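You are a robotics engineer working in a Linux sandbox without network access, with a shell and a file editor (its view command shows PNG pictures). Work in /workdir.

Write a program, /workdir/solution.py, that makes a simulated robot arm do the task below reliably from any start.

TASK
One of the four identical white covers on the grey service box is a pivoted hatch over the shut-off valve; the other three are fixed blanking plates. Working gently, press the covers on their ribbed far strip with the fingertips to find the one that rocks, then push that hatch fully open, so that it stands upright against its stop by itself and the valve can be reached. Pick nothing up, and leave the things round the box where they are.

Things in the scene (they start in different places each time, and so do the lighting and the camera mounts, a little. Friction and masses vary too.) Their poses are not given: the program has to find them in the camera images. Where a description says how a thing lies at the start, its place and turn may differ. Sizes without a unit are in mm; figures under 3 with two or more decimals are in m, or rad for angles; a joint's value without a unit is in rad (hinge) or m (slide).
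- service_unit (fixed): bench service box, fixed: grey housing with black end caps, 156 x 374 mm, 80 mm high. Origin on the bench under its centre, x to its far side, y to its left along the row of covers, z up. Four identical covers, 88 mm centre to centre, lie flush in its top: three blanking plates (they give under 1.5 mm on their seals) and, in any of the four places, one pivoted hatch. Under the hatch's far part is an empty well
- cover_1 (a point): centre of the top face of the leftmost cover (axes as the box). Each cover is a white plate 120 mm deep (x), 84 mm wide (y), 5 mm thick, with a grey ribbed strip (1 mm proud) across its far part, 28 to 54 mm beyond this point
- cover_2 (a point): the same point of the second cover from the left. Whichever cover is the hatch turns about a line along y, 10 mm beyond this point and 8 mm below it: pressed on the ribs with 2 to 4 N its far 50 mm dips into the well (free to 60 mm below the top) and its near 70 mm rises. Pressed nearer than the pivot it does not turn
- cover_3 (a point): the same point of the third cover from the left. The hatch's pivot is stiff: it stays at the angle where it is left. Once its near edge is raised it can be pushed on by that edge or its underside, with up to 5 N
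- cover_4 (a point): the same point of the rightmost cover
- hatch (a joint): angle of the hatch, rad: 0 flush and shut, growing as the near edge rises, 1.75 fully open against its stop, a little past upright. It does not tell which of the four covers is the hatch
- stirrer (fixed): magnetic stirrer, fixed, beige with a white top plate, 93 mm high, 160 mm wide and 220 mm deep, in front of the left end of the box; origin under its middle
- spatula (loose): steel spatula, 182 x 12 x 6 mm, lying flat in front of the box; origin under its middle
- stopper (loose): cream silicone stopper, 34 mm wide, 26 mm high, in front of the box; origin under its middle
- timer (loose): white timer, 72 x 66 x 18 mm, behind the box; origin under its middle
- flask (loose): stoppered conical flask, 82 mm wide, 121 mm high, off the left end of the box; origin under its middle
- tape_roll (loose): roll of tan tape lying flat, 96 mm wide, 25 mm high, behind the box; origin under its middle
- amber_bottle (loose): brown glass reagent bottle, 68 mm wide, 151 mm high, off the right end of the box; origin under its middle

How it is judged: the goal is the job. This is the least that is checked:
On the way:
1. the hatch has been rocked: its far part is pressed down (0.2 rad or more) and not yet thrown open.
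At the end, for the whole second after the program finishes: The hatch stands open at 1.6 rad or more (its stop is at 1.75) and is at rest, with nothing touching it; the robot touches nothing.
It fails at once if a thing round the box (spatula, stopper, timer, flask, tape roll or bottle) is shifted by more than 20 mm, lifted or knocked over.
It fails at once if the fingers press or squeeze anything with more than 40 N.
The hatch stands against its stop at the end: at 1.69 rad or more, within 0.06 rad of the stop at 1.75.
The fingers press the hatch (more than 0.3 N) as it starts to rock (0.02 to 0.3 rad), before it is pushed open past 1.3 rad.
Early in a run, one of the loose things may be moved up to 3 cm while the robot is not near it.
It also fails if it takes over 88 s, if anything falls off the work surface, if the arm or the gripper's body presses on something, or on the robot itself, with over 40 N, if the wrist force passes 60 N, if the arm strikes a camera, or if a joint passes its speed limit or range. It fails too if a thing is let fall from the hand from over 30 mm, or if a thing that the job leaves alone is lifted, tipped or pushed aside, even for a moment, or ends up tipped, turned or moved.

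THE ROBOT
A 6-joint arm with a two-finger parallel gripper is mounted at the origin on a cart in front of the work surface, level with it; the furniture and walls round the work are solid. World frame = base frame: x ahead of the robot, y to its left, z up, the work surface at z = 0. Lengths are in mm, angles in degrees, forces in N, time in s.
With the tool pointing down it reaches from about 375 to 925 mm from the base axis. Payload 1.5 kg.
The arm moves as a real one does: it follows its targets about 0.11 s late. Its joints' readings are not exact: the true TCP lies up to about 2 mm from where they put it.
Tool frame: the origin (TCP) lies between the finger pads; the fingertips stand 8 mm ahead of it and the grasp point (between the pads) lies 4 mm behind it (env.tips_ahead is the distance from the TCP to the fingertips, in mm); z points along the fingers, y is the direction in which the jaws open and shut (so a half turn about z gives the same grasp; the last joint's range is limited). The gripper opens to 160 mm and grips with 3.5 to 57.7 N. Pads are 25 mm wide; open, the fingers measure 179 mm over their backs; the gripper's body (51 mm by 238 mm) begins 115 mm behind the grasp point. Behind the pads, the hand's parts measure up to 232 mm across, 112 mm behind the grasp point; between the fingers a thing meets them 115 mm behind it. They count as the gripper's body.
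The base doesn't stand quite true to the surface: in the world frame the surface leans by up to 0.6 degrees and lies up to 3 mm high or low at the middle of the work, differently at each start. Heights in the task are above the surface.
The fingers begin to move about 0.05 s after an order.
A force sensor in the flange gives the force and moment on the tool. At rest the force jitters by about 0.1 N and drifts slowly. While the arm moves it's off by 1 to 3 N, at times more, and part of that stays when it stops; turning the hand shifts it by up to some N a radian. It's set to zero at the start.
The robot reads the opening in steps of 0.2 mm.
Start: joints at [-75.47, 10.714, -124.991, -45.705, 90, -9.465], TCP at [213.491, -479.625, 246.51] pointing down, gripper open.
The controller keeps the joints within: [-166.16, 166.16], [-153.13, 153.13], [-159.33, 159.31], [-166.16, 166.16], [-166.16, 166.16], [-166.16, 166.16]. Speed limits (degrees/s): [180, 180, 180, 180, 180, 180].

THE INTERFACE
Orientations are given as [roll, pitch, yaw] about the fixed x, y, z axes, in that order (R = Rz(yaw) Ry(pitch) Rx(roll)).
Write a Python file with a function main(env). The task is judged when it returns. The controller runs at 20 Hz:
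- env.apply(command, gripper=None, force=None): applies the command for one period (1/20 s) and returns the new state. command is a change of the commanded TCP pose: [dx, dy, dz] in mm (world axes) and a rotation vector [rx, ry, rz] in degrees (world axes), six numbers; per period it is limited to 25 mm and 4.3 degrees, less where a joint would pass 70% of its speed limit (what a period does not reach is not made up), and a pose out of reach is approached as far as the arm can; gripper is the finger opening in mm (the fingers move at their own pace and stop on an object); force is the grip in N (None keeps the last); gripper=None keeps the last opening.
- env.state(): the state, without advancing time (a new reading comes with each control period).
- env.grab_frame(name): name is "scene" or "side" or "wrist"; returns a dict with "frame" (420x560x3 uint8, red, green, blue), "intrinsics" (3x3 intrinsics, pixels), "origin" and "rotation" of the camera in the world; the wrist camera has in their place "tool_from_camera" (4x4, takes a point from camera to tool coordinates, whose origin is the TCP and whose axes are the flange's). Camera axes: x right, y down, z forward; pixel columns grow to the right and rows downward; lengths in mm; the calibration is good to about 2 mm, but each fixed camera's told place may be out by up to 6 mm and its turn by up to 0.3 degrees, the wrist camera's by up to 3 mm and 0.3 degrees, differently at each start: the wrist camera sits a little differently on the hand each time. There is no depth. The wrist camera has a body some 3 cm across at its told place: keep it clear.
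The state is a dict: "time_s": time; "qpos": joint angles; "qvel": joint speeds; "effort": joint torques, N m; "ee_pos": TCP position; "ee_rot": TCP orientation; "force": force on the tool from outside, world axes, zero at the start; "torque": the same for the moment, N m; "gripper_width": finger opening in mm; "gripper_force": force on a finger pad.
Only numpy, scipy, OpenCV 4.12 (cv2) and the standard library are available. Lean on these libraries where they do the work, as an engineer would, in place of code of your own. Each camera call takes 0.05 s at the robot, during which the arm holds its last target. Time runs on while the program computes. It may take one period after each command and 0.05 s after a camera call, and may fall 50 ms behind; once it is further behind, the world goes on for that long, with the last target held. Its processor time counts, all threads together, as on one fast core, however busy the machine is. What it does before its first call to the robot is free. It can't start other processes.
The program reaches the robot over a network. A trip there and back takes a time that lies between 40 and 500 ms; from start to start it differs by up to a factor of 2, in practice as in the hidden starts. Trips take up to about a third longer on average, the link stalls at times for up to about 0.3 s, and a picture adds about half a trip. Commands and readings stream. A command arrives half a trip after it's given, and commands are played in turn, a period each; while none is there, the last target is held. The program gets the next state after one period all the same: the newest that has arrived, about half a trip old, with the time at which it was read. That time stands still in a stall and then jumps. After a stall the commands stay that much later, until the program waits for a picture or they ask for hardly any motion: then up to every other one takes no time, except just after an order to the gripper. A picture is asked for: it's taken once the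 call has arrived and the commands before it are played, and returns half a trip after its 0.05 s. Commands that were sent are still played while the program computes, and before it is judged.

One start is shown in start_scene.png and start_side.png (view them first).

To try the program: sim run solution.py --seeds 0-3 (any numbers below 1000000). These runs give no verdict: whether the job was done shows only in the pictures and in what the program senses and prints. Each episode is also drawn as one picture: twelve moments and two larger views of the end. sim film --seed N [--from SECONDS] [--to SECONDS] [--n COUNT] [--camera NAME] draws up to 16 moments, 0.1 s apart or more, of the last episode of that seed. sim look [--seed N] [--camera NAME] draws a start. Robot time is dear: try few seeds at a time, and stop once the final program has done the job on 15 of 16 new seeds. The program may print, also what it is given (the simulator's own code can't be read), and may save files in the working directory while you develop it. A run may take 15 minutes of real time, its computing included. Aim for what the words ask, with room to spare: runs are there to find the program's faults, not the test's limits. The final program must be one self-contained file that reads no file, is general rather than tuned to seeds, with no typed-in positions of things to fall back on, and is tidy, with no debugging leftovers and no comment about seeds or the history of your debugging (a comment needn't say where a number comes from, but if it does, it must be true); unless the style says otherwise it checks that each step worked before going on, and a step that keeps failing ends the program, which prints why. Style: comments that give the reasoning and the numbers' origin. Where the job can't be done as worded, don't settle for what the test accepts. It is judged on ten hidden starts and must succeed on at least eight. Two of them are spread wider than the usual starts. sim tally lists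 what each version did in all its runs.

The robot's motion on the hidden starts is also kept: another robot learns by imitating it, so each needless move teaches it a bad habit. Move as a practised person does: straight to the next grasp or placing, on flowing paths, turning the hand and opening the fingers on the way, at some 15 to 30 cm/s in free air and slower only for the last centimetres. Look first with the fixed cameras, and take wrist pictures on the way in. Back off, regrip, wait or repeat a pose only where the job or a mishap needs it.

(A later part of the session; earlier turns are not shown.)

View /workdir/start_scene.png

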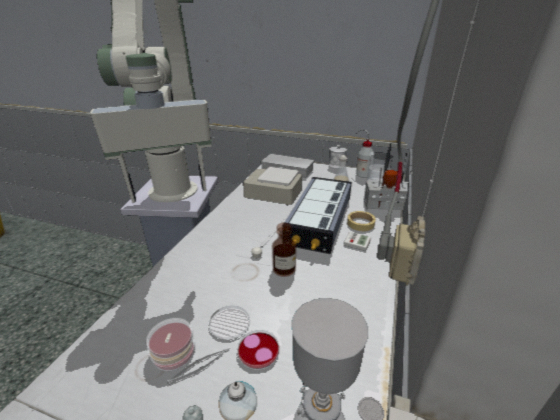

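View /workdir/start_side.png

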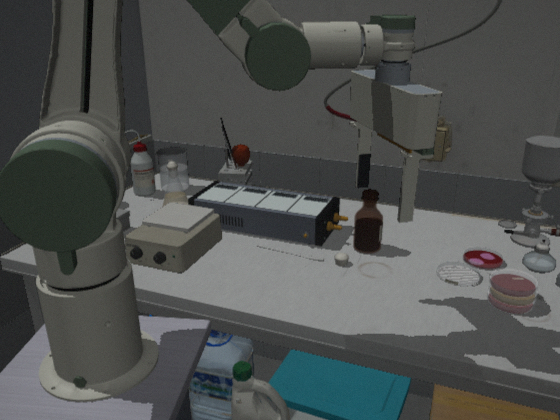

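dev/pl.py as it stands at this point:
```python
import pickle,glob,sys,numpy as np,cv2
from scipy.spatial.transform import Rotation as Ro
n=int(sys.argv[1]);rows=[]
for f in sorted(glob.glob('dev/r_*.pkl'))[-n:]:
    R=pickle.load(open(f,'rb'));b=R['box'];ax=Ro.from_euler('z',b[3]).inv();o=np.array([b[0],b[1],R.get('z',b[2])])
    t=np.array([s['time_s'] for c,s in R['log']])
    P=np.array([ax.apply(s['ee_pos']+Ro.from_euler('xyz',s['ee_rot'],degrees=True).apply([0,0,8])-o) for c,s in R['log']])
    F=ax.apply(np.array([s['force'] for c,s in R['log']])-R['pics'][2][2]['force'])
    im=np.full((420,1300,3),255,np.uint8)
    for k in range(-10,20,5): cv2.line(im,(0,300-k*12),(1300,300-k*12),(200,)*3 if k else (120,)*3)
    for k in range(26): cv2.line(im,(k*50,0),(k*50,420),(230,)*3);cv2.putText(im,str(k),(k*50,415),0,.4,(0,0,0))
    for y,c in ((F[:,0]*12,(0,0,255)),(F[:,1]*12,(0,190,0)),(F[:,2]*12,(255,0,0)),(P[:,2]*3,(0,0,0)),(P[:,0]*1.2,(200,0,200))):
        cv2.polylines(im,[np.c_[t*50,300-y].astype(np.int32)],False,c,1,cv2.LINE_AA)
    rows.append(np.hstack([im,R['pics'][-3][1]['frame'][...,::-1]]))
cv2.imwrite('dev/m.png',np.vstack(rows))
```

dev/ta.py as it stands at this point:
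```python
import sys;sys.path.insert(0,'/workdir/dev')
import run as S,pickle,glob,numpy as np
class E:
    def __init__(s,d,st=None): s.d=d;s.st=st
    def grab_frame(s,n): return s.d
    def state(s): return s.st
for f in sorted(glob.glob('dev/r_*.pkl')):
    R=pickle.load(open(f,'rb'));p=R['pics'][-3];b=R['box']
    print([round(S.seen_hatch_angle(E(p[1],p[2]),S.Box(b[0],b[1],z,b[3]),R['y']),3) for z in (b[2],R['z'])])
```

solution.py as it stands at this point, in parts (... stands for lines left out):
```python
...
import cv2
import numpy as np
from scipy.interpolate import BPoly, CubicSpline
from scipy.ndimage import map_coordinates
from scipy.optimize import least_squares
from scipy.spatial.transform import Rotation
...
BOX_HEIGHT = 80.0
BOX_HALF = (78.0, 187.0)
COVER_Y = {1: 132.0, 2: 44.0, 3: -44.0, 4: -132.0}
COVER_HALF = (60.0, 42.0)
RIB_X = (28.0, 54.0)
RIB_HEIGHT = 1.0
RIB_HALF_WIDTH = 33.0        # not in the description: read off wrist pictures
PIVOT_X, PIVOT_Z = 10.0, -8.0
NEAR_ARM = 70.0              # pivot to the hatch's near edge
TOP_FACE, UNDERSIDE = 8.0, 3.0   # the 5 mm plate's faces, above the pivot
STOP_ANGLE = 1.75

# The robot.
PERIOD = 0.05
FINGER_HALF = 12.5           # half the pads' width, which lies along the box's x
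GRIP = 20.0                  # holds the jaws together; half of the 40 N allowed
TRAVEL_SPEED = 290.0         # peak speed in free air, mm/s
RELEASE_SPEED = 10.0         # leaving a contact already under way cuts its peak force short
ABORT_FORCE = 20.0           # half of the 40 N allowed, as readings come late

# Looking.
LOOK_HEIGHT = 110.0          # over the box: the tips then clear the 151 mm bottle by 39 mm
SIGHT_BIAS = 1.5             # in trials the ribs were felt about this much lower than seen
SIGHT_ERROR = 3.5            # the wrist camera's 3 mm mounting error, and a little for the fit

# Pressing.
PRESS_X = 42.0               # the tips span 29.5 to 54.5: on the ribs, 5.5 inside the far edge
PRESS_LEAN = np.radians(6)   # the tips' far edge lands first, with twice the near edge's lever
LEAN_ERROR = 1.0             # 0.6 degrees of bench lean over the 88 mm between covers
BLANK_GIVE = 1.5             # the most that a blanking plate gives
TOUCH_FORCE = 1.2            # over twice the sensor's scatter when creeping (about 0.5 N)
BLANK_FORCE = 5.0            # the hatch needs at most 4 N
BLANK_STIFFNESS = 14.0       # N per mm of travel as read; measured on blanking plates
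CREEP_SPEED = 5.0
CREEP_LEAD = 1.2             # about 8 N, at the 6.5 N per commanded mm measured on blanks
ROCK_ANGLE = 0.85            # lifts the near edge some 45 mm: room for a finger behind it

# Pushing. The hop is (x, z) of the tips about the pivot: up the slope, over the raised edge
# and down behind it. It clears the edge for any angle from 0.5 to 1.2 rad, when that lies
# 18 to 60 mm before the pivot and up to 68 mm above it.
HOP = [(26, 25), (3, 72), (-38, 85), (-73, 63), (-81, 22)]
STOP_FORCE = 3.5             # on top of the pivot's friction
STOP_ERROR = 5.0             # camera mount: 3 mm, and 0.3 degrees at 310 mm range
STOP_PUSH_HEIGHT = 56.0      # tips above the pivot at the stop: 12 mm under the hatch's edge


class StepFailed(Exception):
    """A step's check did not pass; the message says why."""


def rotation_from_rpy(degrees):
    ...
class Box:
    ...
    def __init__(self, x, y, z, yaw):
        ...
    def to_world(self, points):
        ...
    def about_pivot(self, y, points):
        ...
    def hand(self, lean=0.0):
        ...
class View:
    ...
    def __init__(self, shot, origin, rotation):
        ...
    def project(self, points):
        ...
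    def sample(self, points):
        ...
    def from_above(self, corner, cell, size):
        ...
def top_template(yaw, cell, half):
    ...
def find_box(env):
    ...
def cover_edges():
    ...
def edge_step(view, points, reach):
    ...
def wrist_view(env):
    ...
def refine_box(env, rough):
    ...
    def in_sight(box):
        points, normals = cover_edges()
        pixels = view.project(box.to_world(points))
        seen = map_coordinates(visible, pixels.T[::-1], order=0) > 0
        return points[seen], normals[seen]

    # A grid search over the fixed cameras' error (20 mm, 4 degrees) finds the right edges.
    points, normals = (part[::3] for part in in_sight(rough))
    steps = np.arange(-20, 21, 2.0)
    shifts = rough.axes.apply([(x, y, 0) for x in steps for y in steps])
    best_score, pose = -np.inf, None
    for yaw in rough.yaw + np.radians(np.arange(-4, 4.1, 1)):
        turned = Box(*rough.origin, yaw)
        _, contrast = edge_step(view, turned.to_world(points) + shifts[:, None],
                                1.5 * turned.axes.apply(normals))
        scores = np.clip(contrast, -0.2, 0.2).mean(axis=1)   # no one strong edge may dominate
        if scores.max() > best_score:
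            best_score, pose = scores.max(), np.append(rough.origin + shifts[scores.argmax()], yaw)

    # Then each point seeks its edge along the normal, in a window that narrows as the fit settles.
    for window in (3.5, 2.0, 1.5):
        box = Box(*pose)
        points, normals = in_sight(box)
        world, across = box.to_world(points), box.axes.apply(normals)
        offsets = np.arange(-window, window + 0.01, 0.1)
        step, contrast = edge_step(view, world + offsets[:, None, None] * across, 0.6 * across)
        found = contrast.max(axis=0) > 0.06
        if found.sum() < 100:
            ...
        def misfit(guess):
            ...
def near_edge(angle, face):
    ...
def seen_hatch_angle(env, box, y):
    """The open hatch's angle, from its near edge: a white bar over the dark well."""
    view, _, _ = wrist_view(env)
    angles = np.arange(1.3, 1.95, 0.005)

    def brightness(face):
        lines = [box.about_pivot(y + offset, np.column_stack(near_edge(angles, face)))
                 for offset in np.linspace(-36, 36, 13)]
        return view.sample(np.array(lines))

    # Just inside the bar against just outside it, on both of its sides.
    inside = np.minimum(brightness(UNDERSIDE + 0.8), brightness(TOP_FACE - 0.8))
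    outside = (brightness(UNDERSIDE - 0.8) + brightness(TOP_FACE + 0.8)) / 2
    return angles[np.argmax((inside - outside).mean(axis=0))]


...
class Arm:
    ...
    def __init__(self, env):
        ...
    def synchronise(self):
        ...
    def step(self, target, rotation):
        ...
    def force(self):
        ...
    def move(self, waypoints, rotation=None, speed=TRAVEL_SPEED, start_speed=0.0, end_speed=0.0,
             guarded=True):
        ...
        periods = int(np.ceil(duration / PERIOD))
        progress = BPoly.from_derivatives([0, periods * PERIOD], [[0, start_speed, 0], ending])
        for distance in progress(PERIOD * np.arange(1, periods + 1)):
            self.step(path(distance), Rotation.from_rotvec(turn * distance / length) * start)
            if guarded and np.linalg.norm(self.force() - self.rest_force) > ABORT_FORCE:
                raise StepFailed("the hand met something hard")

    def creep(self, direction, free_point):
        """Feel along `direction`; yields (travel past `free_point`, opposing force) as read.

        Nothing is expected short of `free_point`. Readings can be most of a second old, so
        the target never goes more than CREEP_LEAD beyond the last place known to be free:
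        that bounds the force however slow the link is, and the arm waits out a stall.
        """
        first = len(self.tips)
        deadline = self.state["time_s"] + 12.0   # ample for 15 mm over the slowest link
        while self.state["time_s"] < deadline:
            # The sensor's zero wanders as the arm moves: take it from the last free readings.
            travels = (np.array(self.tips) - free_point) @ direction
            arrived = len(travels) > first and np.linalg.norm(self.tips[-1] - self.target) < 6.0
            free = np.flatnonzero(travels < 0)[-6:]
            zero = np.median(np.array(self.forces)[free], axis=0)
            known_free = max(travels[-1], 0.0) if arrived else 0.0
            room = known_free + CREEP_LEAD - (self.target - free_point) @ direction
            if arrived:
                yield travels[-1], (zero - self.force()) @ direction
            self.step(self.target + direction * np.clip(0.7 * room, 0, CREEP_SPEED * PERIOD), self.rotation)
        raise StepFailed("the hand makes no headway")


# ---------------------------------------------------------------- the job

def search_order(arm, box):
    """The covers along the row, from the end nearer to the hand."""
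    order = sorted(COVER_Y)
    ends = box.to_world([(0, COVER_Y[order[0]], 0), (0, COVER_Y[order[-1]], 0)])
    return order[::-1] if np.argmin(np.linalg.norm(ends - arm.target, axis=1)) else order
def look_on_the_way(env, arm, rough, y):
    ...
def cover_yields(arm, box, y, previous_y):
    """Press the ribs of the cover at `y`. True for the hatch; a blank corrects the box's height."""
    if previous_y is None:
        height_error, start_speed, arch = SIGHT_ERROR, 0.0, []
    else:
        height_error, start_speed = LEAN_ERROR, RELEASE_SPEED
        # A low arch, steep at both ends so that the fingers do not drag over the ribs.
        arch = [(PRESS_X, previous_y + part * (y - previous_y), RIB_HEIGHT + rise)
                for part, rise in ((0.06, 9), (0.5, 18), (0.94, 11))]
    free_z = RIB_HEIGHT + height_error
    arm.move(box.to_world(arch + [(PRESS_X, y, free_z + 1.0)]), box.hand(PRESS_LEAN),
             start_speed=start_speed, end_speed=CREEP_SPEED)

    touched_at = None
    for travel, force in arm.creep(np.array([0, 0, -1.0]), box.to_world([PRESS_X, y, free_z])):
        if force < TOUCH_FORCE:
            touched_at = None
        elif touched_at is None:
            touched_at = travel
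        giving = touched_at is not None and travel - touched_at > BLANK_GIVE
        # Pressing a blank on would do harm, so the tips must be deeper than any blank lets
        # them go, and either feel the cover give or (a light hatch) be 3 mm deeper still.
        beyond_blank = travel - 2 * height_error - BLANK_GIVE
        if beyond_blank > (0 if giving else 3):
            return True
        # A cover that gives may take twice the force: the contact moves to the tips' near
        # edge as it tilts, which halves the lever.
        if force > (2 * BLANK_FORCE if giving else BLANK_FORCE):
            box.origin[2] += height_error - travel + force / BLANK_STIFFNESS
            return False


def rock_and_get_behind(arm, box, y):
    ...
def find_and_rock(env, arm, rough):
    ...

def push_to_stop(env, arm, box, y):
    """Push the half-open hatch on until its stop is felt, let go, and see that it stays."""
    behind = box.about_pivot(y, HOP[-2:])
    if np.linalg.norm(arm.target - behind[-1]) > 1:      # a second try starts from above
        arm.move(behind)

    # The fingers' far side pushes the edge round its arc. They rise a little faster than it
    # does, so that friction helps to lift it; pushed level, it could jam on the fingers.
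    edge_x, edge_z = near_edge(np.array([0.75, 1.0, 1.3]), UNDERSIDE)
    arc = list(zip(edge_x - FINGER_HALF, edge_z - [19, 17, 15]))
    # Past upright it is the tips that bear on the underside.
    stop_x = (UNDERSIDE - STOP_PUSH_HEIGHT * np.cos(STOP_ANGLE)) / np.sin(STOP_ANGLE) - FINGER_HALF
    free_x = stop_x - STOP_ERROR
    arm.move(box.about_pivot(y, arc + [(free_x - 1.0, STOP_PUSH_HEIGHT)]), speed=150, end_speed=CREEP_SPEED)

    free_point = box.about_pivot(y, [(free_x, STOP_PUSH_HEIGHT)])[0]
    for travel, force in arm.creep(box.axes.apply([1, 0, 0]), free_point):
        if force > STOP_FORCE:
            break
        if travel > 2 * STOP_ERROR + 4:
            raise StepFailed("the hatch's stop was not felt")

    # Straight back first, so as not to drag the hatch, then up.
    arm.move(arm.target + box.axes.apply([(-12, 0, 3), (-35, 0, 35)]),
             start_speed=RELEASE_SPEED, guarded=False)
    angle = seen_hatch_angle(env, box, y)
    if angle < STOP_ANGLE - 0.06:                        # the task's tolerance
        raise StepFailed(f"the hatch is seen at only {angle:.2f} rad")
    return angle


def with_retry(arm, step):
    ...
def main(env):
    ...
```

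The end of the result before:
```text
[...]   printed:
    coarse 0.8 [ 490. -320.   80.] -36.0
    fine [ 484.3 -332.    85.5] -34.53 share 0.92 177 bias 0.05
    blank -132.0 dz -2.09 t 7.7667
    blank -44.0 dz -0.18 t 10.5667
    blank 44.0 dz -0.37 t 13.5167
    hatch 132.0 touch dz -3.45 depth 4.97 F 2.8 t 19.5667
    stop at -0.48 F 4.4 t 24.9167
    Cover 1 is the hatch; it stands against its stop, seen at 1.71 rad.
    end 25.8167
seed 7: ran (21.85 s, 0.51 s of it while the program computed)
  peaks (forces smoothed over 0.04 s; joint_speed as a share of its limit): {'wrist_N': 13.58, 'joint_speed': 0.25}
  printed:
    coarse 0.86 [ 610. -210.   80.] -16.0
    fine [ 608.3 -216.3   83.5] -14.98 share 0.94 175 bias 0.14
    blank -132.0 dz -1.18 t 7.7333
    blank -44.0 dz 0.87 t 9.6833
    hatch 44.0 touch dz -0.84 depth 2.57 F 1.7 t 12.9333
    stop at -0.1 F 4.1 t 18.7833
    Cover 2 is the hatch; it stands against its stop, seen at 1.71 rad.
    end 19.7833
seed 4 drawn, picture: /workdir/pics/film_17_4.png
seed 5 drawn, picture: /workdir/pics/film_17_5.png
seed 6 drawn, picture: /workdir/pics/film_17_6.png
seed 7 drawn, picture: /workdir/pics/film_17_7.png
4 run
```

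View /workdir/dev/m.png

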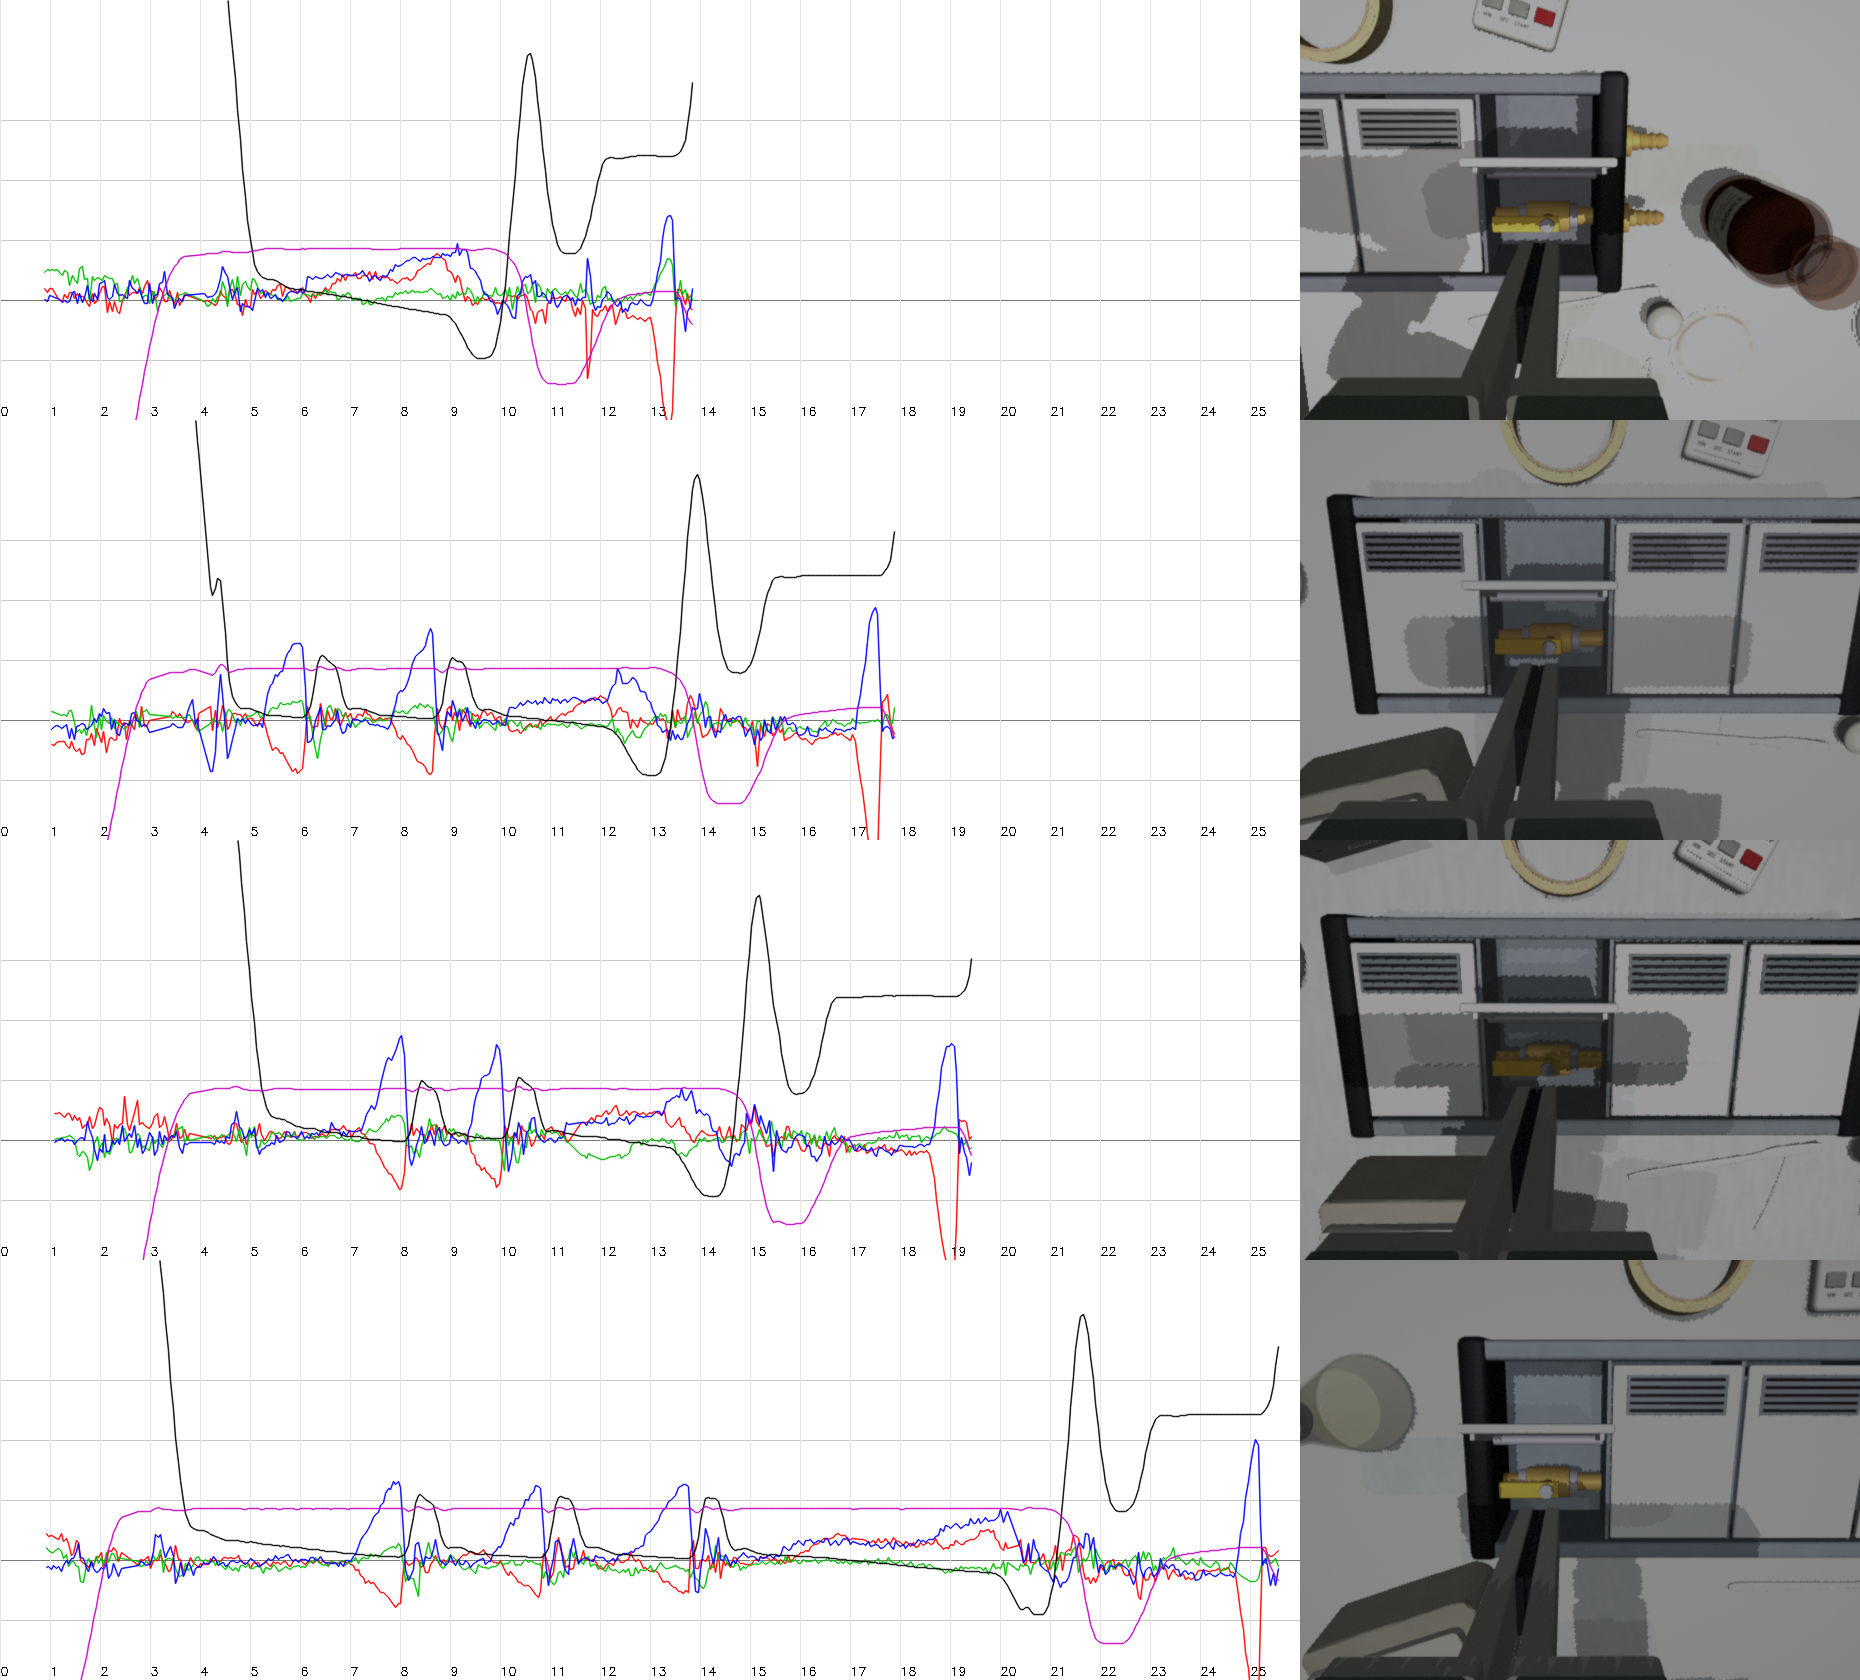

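```bash
cd /workdir; cat > dev/ta.py <<'E'
import sys;sys.path.insert(0,'/workdir/dev')
import run as S,pickle,glob,numpy as np,io,contextlib
class E:
    def __init__(s,d,st=None): s.d=d;s.st=st
    def grab_frame(s,n): return s.d
    def state(s): return s.st
ce=S.cover_edges
for f in sorted(glob.glob('dev/r_*.pkl'))[-int(sys.argv[1]):]:
    R=pickle.load(open(f,'rb'));p=R['pics'][-3];b=R['box'];e=E(p[1],p[2])
    def edges():
        P,N=ce();k=abs(P[:,1]-R['y'])>43;return P[k],N[k]
    S.cover_edges=edges
    B0=S.Box(*b)
    try:
        with contextlib.redirect_stdout(io.StringIO()): B=S.refine_box(e,B0)
        print(R['y'],'abs',round(S.seen_hatch_angle(e,B0,R['y']),3),'rel',round(S.seen_hatch_angle(e,B,R['y']),3),B0.axes.inv().apply(B.to_world([0,R['y'],0])-B0.to_world([0,R['y'],0])).round(1), np.abs(p[2]['qvel']).max().round(1))
    except S.StepFailed as x: print(R['y'],x)
E
sed -i 's/found.sum() < 100/found.sum() < 40/' dev/run.py; python3 dev/ta.py 7
```

```text
-44.0 abs 1.74 rel 1.755 [-1.3  0.6 -2.1] 0.4
44.0 abs 1.725 rel 1.74 [-2.2 -1.1 -7.4] 0.2
132.0 abs 1.735 rel 1.745 [-0.9  0.9 -2.3] 0.2
-132.0 abs 1.71 rel 1.75 [-2.8  1.  -0.4] 2.0
44.0 abs 1.72 rel 1.755 [-2.5  0.2 -1.4] 1.7
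44.0 abs 1.71 rel 1.75 [-2.8  1.  -2. ] 1.5
132.0 abs 1.715 rel 1.76 [-3.9 -0.1 -4.7] 2.1
```

```bash
cd /workdir; python3 - <<'E'
s=open('solution.py').read()
def rep(a,b):
    global s
    assert s.count(a)==1,a
    s=s.replace(a,b)
rep('''    angles = np.arange(1.3, 1.95, 0.005)

''','''
    # Play in the joints moves the camera by a few mm, as much as the tolerance on the angle.
    # So the box is first lined up afresh, along x, on the far edges of the covers next door.
    points, normals = cover_edges()
    apart = abs(points[:, 1] - y)
    use = (apart > COVER_HALF[1]) & (apart < 3 * COVER_HALF[1]) & (points[:, 0] > 0) & (normals[:, 0] != 0)
    shifts = box.axes.apply([(x, 0, 0) for x in np.arange(-6, 6, 0.2)])
    step, _ = edge_step(view, box.to_world(points[use]) + shifts[:, None], box.axes.apply(normals[use]))
    box = Box(*(box.origin + shifts[step.mean(axis=1).argmax()]), box.yaw)

    angles = np.arange(1.3, 1.95, 0.005)

''')
i=s.index("    def creep(");j=s.index("# ---------------------------------------------------------------- the job")
s=s[:i].rstrip()+'''


class Creep:
    """Feels along `direction`; iterating gives (travel past `free_point`, force felt), as read.

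    Nothing is expected short of `free_point`. Readings can be most of a second old, so the
    target never goes more than `lead` beyond the last place known to be free: that bounds
    the force however slow the link is, and the arm waits out a stall.
    """

    def __init__(self, arm, free_point, direction, lead):
        self.arm, self.free_point, self.lead = arm, free_point, lead
        self.direction = np.asarray(direction) / np.linalg.norm(direction)

    def travel(self, points):
        return (np.asarray(points) - self.free_point) @ self.direction

    def __iter__(self):
        arm = self.arm
        deadline = arm.state["time_s"] + 15.0    # 15 mm at the 1 mm/s of the slowest link
        while arm.state["time_s"] < deadline:
            known_free = 0.0
            if np.linalg.norm(arm.tips[-1] - arm.target) < 6.0:   # the readings have got here too
                travels = self.travel(arm.tips)
                known_free = max(travels[-1], 0.0)
                # The sensor's zero wanders as the arm moves: take it from the last free readings.
                zero = np.median(np.array(arm.forces)[travels < 0][-8:], axis=0)
                yield travels[-1], arm.force() - zero
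            room = known_free + self.lead - self.travel(arm.target)
            advance = np.clip(0.7 * room, 0, CREEP_SPEED * PERIOD)   # easing in, for a smooth pace
            arm.step(arm.target + advance * self.direction, arm.rotation)
        raise StepFailed("the hand makes no headway")


'''+s[j:]
rep('''    for travel, force in arm.creep(np.array([0, 0, -1.0]), box.to_world([PRESS_X, y, free_z])):
        if force < TOUCH_FORCE:
            touched_at = None
        elif touched_at is None:
            touched_at = travel
        giving = touched_at is not None and travel - touched_at > BLANK_GIVE
''','''    creep = Creep(arm, box.to_world([PRESS_X, y, free_z]), [0, 0, -1], PRESS_LEAD)
    for travel, (_, _, force) in creep:
        if force < TOUCH_FORCE / 2:
            touched_at = None
        elif force > TOUCH_FORCE and touched_at is None:
            touched_at = travel
        giving = touched_at is not None and travel - touched_at > BLANK_GIVE
        creep.lead = 2 * PRESS_LEAD if giving else PRESS_LEAD   # less caution once it gives
''')
rep("CREEP_LEAD = 1.2             # about 8 N,","PRESS_LEAD = 1.3             # about 8.5 N,")
rep("CREEP_SPEED = 5.0\n","")
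rep("RELEASE_SPEED =","CREEP_SPEED = 5.0            # at most, when feeling for a contact\nRELEASE_SPEED =")
rep("SIGHT_ERROR = 3.5            # the wrist camera's 3 mm mounting error, and a little for the fit","SIGHT_ERROR = 4.0            # in height: the wrist camera's 3 mm mounting error, and 1 for the fit")
rep("PRESS_X = 42.0               # the tips span 29.5 to 54.5: on the ribs, 5.5 inside the far edge","PRESS_X = 41.0               # the middle of the ribs: the tips stay 6.5 mm inside the far edge")
rep("ROCK_ANGLE = 0.85            # lifts the near edge some 45 mm: room for a finger behind it","ROCK_ANGLE = 0.95            # steep enough to push on; sighting errors make it 0.7 to 1.2")
rep("from 0.5 to 1.2 rad, when that lies\n# 18 to 60 mm","from 0.7 to 1.2 rad, when that lies\n# 18 to 52 mm")
rep("HOP = [(26, 25), (3, 72), (-38, 85), (-73, 63), (-81, 22)]","HOP = [(27, 25), (8, 72), (-32, 87), (-68, 65), (-76, 24)]")
rep("STOP_PUSH_HEIGHT = 56.0      # tips above the pivot at the stop: 12 mm under the hatch's edge\n","""STOP_PUSH_HEIGHT = 55.0      # tips above the pivot at the stop: 13 mm under the hatch's edge
STOP_RISE = 0.7              # creeping up this slope: from contact forces, the arm is softest so
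STOP_LEAD = 1.8              # about 6 N, at the 3 N or so per commanded mm along that slope
""")
rep("near_edge(np.array([0.75, 1.0, 1.3]), UNDERSIDE)","near_edge(np.array([0.75, 1.0, 1.3]), UNDERSIDE)")
rep("edge_z - [19, 17, 15]","edge_z - [20, 19, 19]")
i=s.index("    free_x = stop_x");j=s.index("    # Straight back first")
s=s[:i]+'''    free_x, free_z = stop_x - STOP_ERROR, STOP_PUSH_HEIGHT - STOP_RISE * STOP_ERROR
    arm.move(box.about_pivot(y, arc + [(free_x - 1.0, free_z)]), speed=130, end_speed=CREEP_SPEED)

    free_point = box.about_pivot(y, [(free_x, free_z)])[0]
    for travel, force in Creep(arm, free_point, box.axes.apply([1, 0, STOP_RISE]), STOP_LEAD):
        if -force @ box.axes.apply([1, 0, 0]) > STOP_FORCE:
            break
        if travel > 3.5 * STOP_ERROR:                    # the tips are nearing the hatch's edge
            raise StepFailed("the hatch's stop was not felt")

'''+s[j:]
rep("They rise a little faster than it\n    # does, so that friction helps to lift it; pushed level, it could jam on the fingers.","They rise with it, some 20 mm\n    # below it, so that it need not slide: pushed level, it could jam on the fingers.")
open('solution.py','w').write(s)
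m=open('dev/mk.py').read().split('\n')
m=[l for l in m if 'stop at' not in l]
m.insert(4,'''src=src.replace("            break\\n","            print('stop at',round(travel/1.2207-STOP_ERROR,2),'F',box.axes.inv().apply(force).round(1),'t',arm.state['time_s'])\\n            break\\n")''')
open('dev/mk.py','w').write('\n'.join(m))
E
python3 dev/mk.py; sed -i 's/found.sum() < 100/found.sum() < 40/' dev/run.py; python3 dev/ta.py 7; python3 dev/mk.py; sim run dev/run.py --seeds 8-11; python3 dev/pl.py 4
```

View /workdir/dev/m.png

```text
-44.0 abs 1.76 rel 1.755 [-1.3  0.6 -2.1] 0.4
44.0 abs 1.745 rel 1.725 [-2.2 -1.1 -7.4] 0.2
132.0 abs 1.75 rel 1.745 [-0.9  0.9 -2.3] 0.2
-132.0 abs 1.745 rel 1.745 [-2.8  1.  -0.4] 2.0
44.0 abs 1.755 rel 1.75 [-2.5  0.2 -1.4] 1.7
44.0 abs 1.75 rel 1.75 [-2.8  1.  -2. ] 1.5
132.0 abs 1.765 rel 1.755 [-3.9 -0.1 -4.7] 2.1
seed 8: ran (20.38 s, 0.38 s of it while the program computed)
  peaks (forces smoothed over 0.04 s; joint_speed as a share of its limit): {'wrist_N': 12.38, 'joint_speed': 0.25}
  printed:
    coarse 0.81 [ 570. -260.   80.] -24.0
    fine [ 572.1 -252.7   79.9] -24.78 share 0.86 175 bias -0.01
    blank -132.0 dz 0.78 t 6.45
    blank -44.0 dz -0.29 t 8.6
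    hatch 44.0 touch dz 0.03 depth 2.7 F 1.4 t 11.4
    stop at -0.65 F [-3.6  0.3 -1. ] t 17.45
    Cover 2 is the hatch; it stands against its stop, seen at 1.75 rad.
    end 18.4167
seed 9: ran (43.05 s, 0.39 s of it while the program computed)
  peaks (forces smoothed over 0.04 s; joint_speed as a share of its limit): {'wrist_N': 7.16, 'joint_speed': 0.25}
  printed:
    coarse 0.7 [ 485. -390.   80.] -48.0
    fine [ 493.9 -403.8   80.6] -46.07 share 0.91 181 bias -0.13
    blank -132.0 dz 1.07 t 11.1583
    blank -44.0 dz -0.65 t 17.7167
    blank 44.0 dz -0.68 t 25.3167
    hatch 132.0 touch dz -0.55 depth 2.65 F 1.2 t 34.7083
    stop at -1.64 F [-4.1 -1.2  0.2] t 40.3083
    Cover 1 is the hatch; it stands against its stop, seen at 1.75 rad.
    end 41.2083
seed 10: ran (21.35 s, 0.39 s of it while the program computed)
  peaks (forces smoothed over 0.04 s; joint_speed as a share of its limit): {'wrist_N': 9.22, 'joint_speed': 0.26}
  printed:
    coarse 0.86 [ 590. -275.   80.] -28.0
    fine [ 591.6 -286.3   79.7] -26.27 share 0.94 180 bias 0.14
    blank -132.0 dz 1.53 t 6.6
    blank -44.0 dz 0.06 t 8.8583
    hatch 44.0 touch dz 0.21 depth 2.56 F 2.2 t 11.8583
    stop at 1.86 F [-3.6  0.3  0.3] t 18.3583
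    Cover 2 is the hatch; it stands against its stop, seen at 1.76 rad.
    end 19.3333
seed 11: ran (19.17 s, 0.41 s of it while the program computed)
  peaks (forces smoothed over 0.04 s; joint_speed as a share of its limit): {'wrist_N': 7.17, 'joint_speed': 0.24}
  printed:
    coarse 0.77 [ 535. -360.   80.] -52.0
    fine [ 531.5 -362.7   76.7] -53.21 share 0.99 177 bias -0.08
    blank -132.0 dz 2.35 t 6.0083
    hatch -44.0 touch dz 0.71 depth 2.65 F 2.1 t 10.15
    stop at 1.36 F [-3.6 -0.2 -0.3] t 16.4583
    Cover 3 is the hatch; it stands against its stop, seen at 1.74 rad.
    end 17.35
seed 8 drawn, picture: /workdir/pics/film_21_8.png
seed 9 drawn, picture: /workdir/pics/film_21_9.png
seed 10 drawn, picture: /workdir/pics/film_21_10.png
seed 11 drawn, picture: /workdir/pics/film_21_11.png
4 run
```

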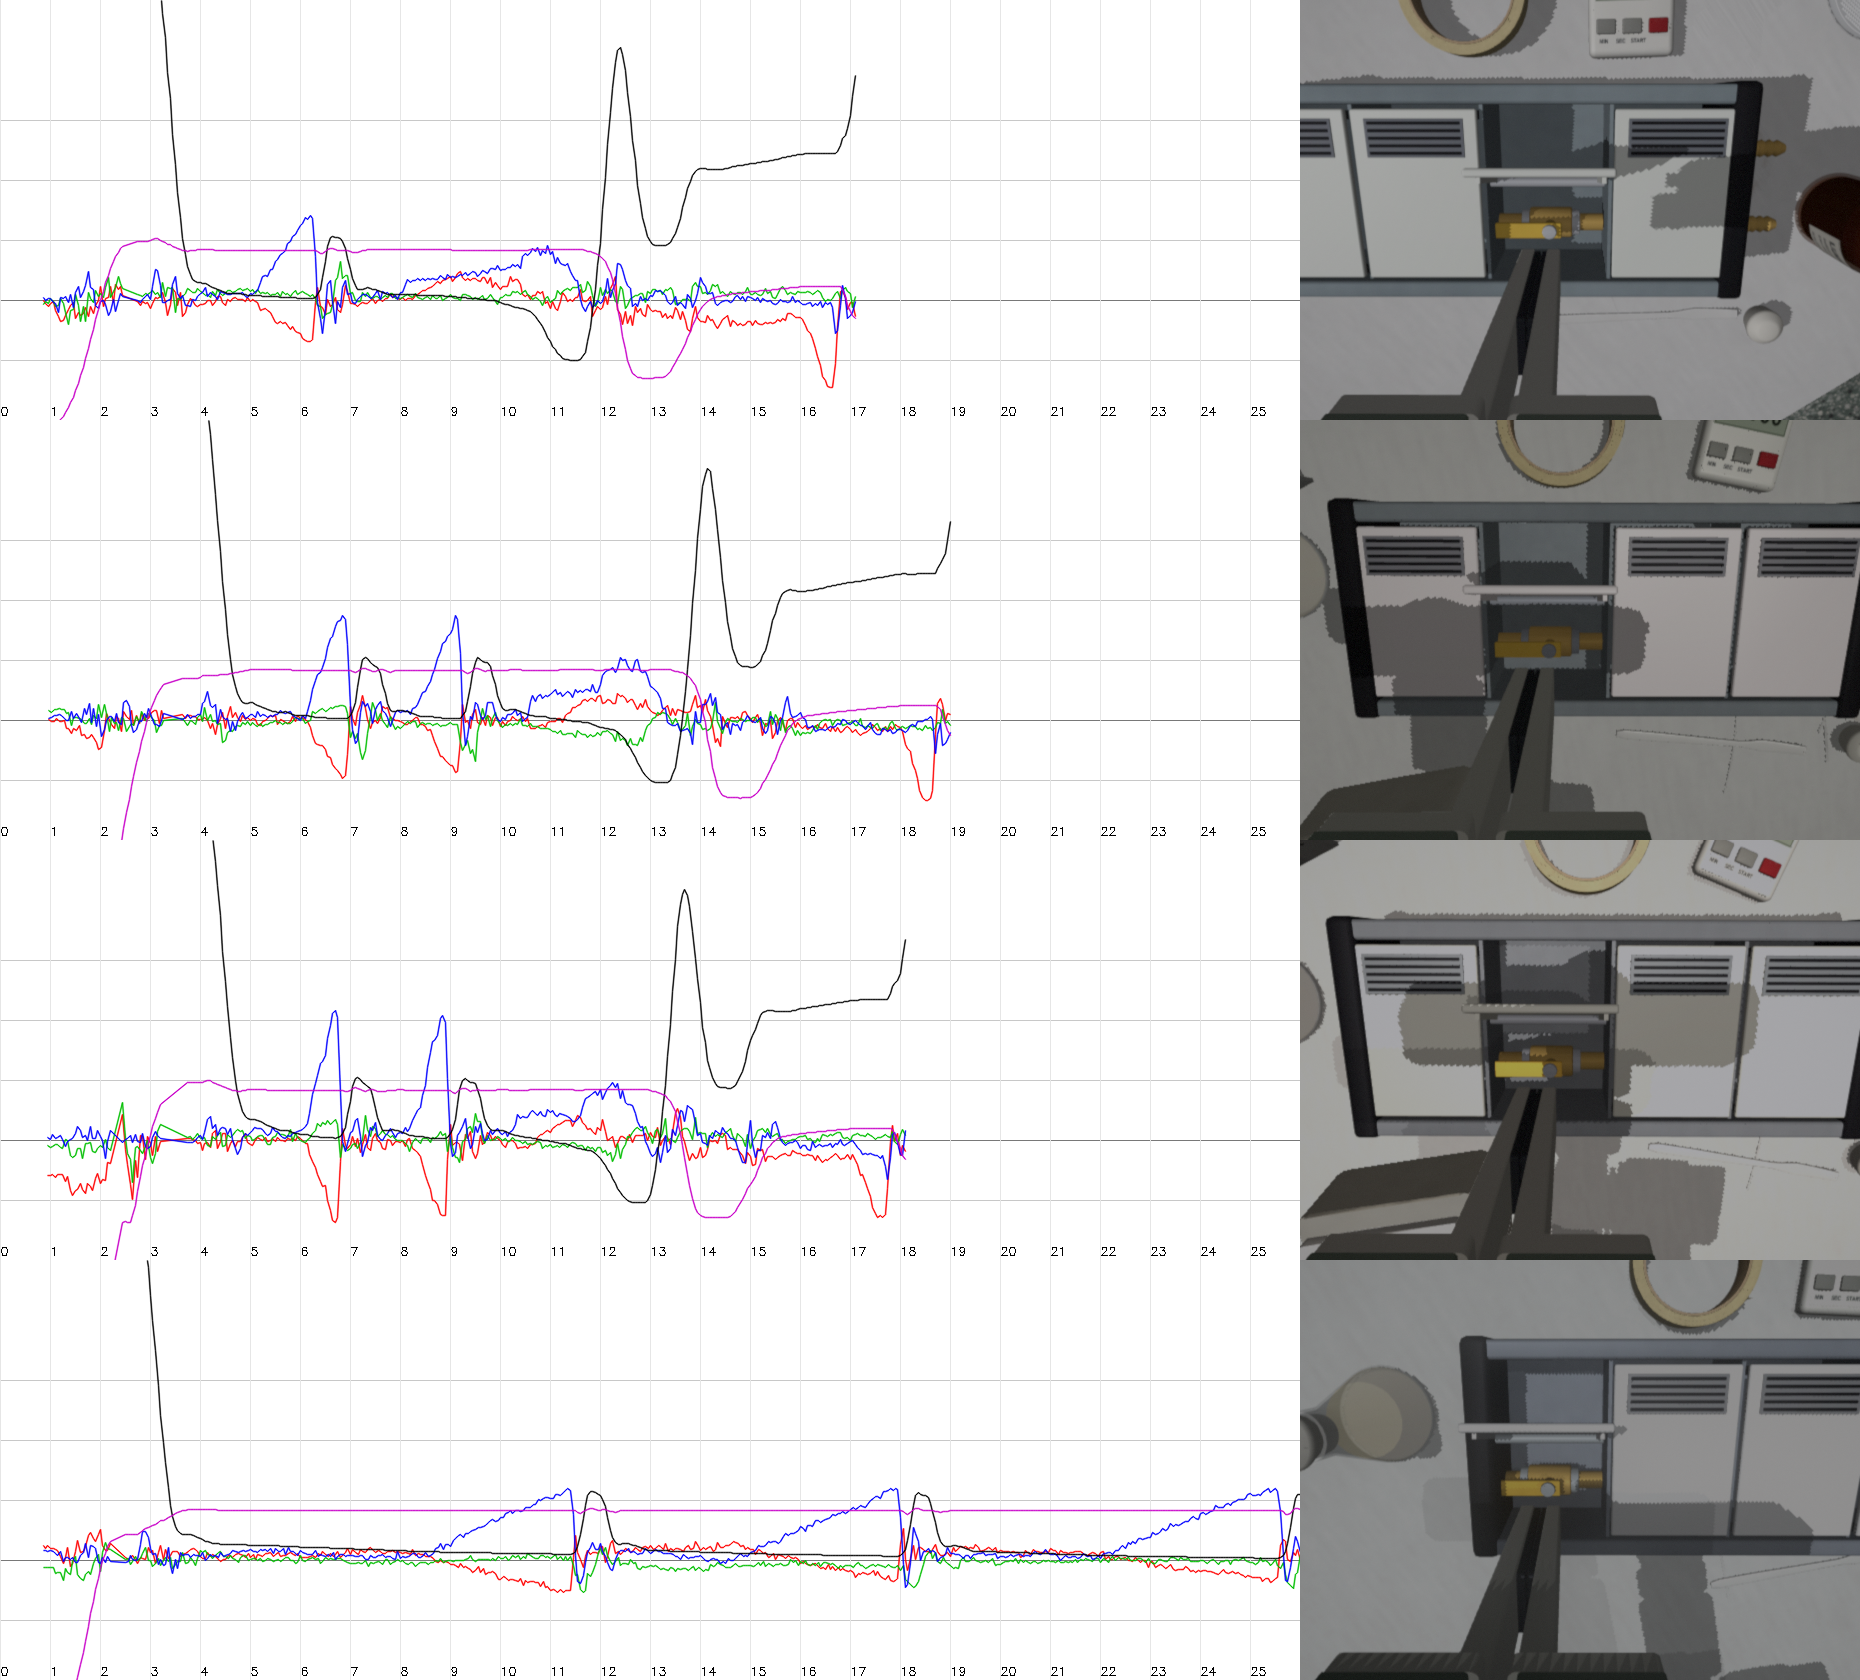

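```bash
cd /workdir; cat > dev/sy.py <<'E'
import pickle,glob,numpy as np
np.set_printoptions(precision=2,suppress=True,linewidth=200)
for f in sorted(glob.glob('dev/r_*.pkl')):
    R=pickle.load(open(f,'rb'));s0=R['pics'][2][2]
    C=np.cumsum([c[:3] for c,s in R['log']],0)+[213.491,-479.625,246.51]
    t=np.array([s['time_s'] for c,s in R['log']]);i=np.searchsorted(t,s0['time_s']-.001)-1
    sp=np.array([np.linalg.norm(c[:3]) for c,s in R['log']])
    print('start',R['pics'][0][2]['ee_pos']-[213.491,-479.625,246.51],'look',s0['ee_pos']-C[i],'qvel',np.abs(s0['qvel']).max().round(2),'next',[ (R['log'][i+k][1]['ee_pos']-C[i])[2].round(2) for k in range(1,5)])
E
python3 dev/sy.py
```

```text
start [-0.42  1.52 -1.22] look [-0.41 -0.24 -0.02] qvel 0.14 next [np.float64(-0.02), np.float64(0.01), np.float64(0.07), np.float64(0.12)]
start [-0.32  1.56 -1.22] look [-0.37 -0.3   0.04] qvel 0.1 next [np.float64(0.05), np.float64(0.09), np.float64(0.13), np.float64(0.15)]
start [-1.52  6.1  -7.53] look [-0.45 -0.1  -0.21] qvel 0.09 next [np.float64(-0.23), np.float64(-0.15), np.float64(-0.08), np.float64(-0.05)]
start [-0.48  2.03 -4.  ] look [-0.38 -0.16 -0.15] qvel 0.16 next [np.float64(-0.07), np.float64(-0.0), np.float64(0.03), np.float64(0.05)]
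start [-1.6   6.09 -7.58] look [-0.5  -0.1  -0.23] qvel 0.11 next [np.float64(-0.3), np.float64(-0.2), np.float64(-0.12), np.float64(-0.08)]
start [-1.51  6.15 -7.57] look [-0.39 -0.23 -0.06] qvel 0.14 next [np.float64(-0.06), np.float64(-0.0), np.float64(0.06), np.float64(0.09)]
start [-1.46  5.56 -4.79] look [-0.44  0.11 -0.46] qvel 0.25 next [np.float64(-0.73), np.float64(-0.62), np.float64(-0.51), np.float64(-0.45)]
start [-1.52  5.98 -7.46] look [-0.37  0.17 -0.79] qvel 0.29 next [np.float64(-1.07), np.float64(-1.11), np.float64(-0.9), np.float64(-0.67)]
start [-1.59  6.12 -7.58] look [-0.45 -0.1  -0.23] qvel 0.09 next [np.float64(-0.27), np.float64(-0.27), np.float64(-0.18), np.float64(-0.09)]
start [-1.59  6.1  -7.58] look [-0.59 -0.26  0.01] qvel 0.18 next [np.float64(0.05), np.float64(0.07), np.float64(0.11), np.float64(0.17)]
start [-0.42  1.51 -1.21] look [-0.06  0.31 -1.12] qvel 0.3 next [np.float64(-1.23), np.float64(-1.03), np.float64(-0.58), np.float64(-0.41)]
```

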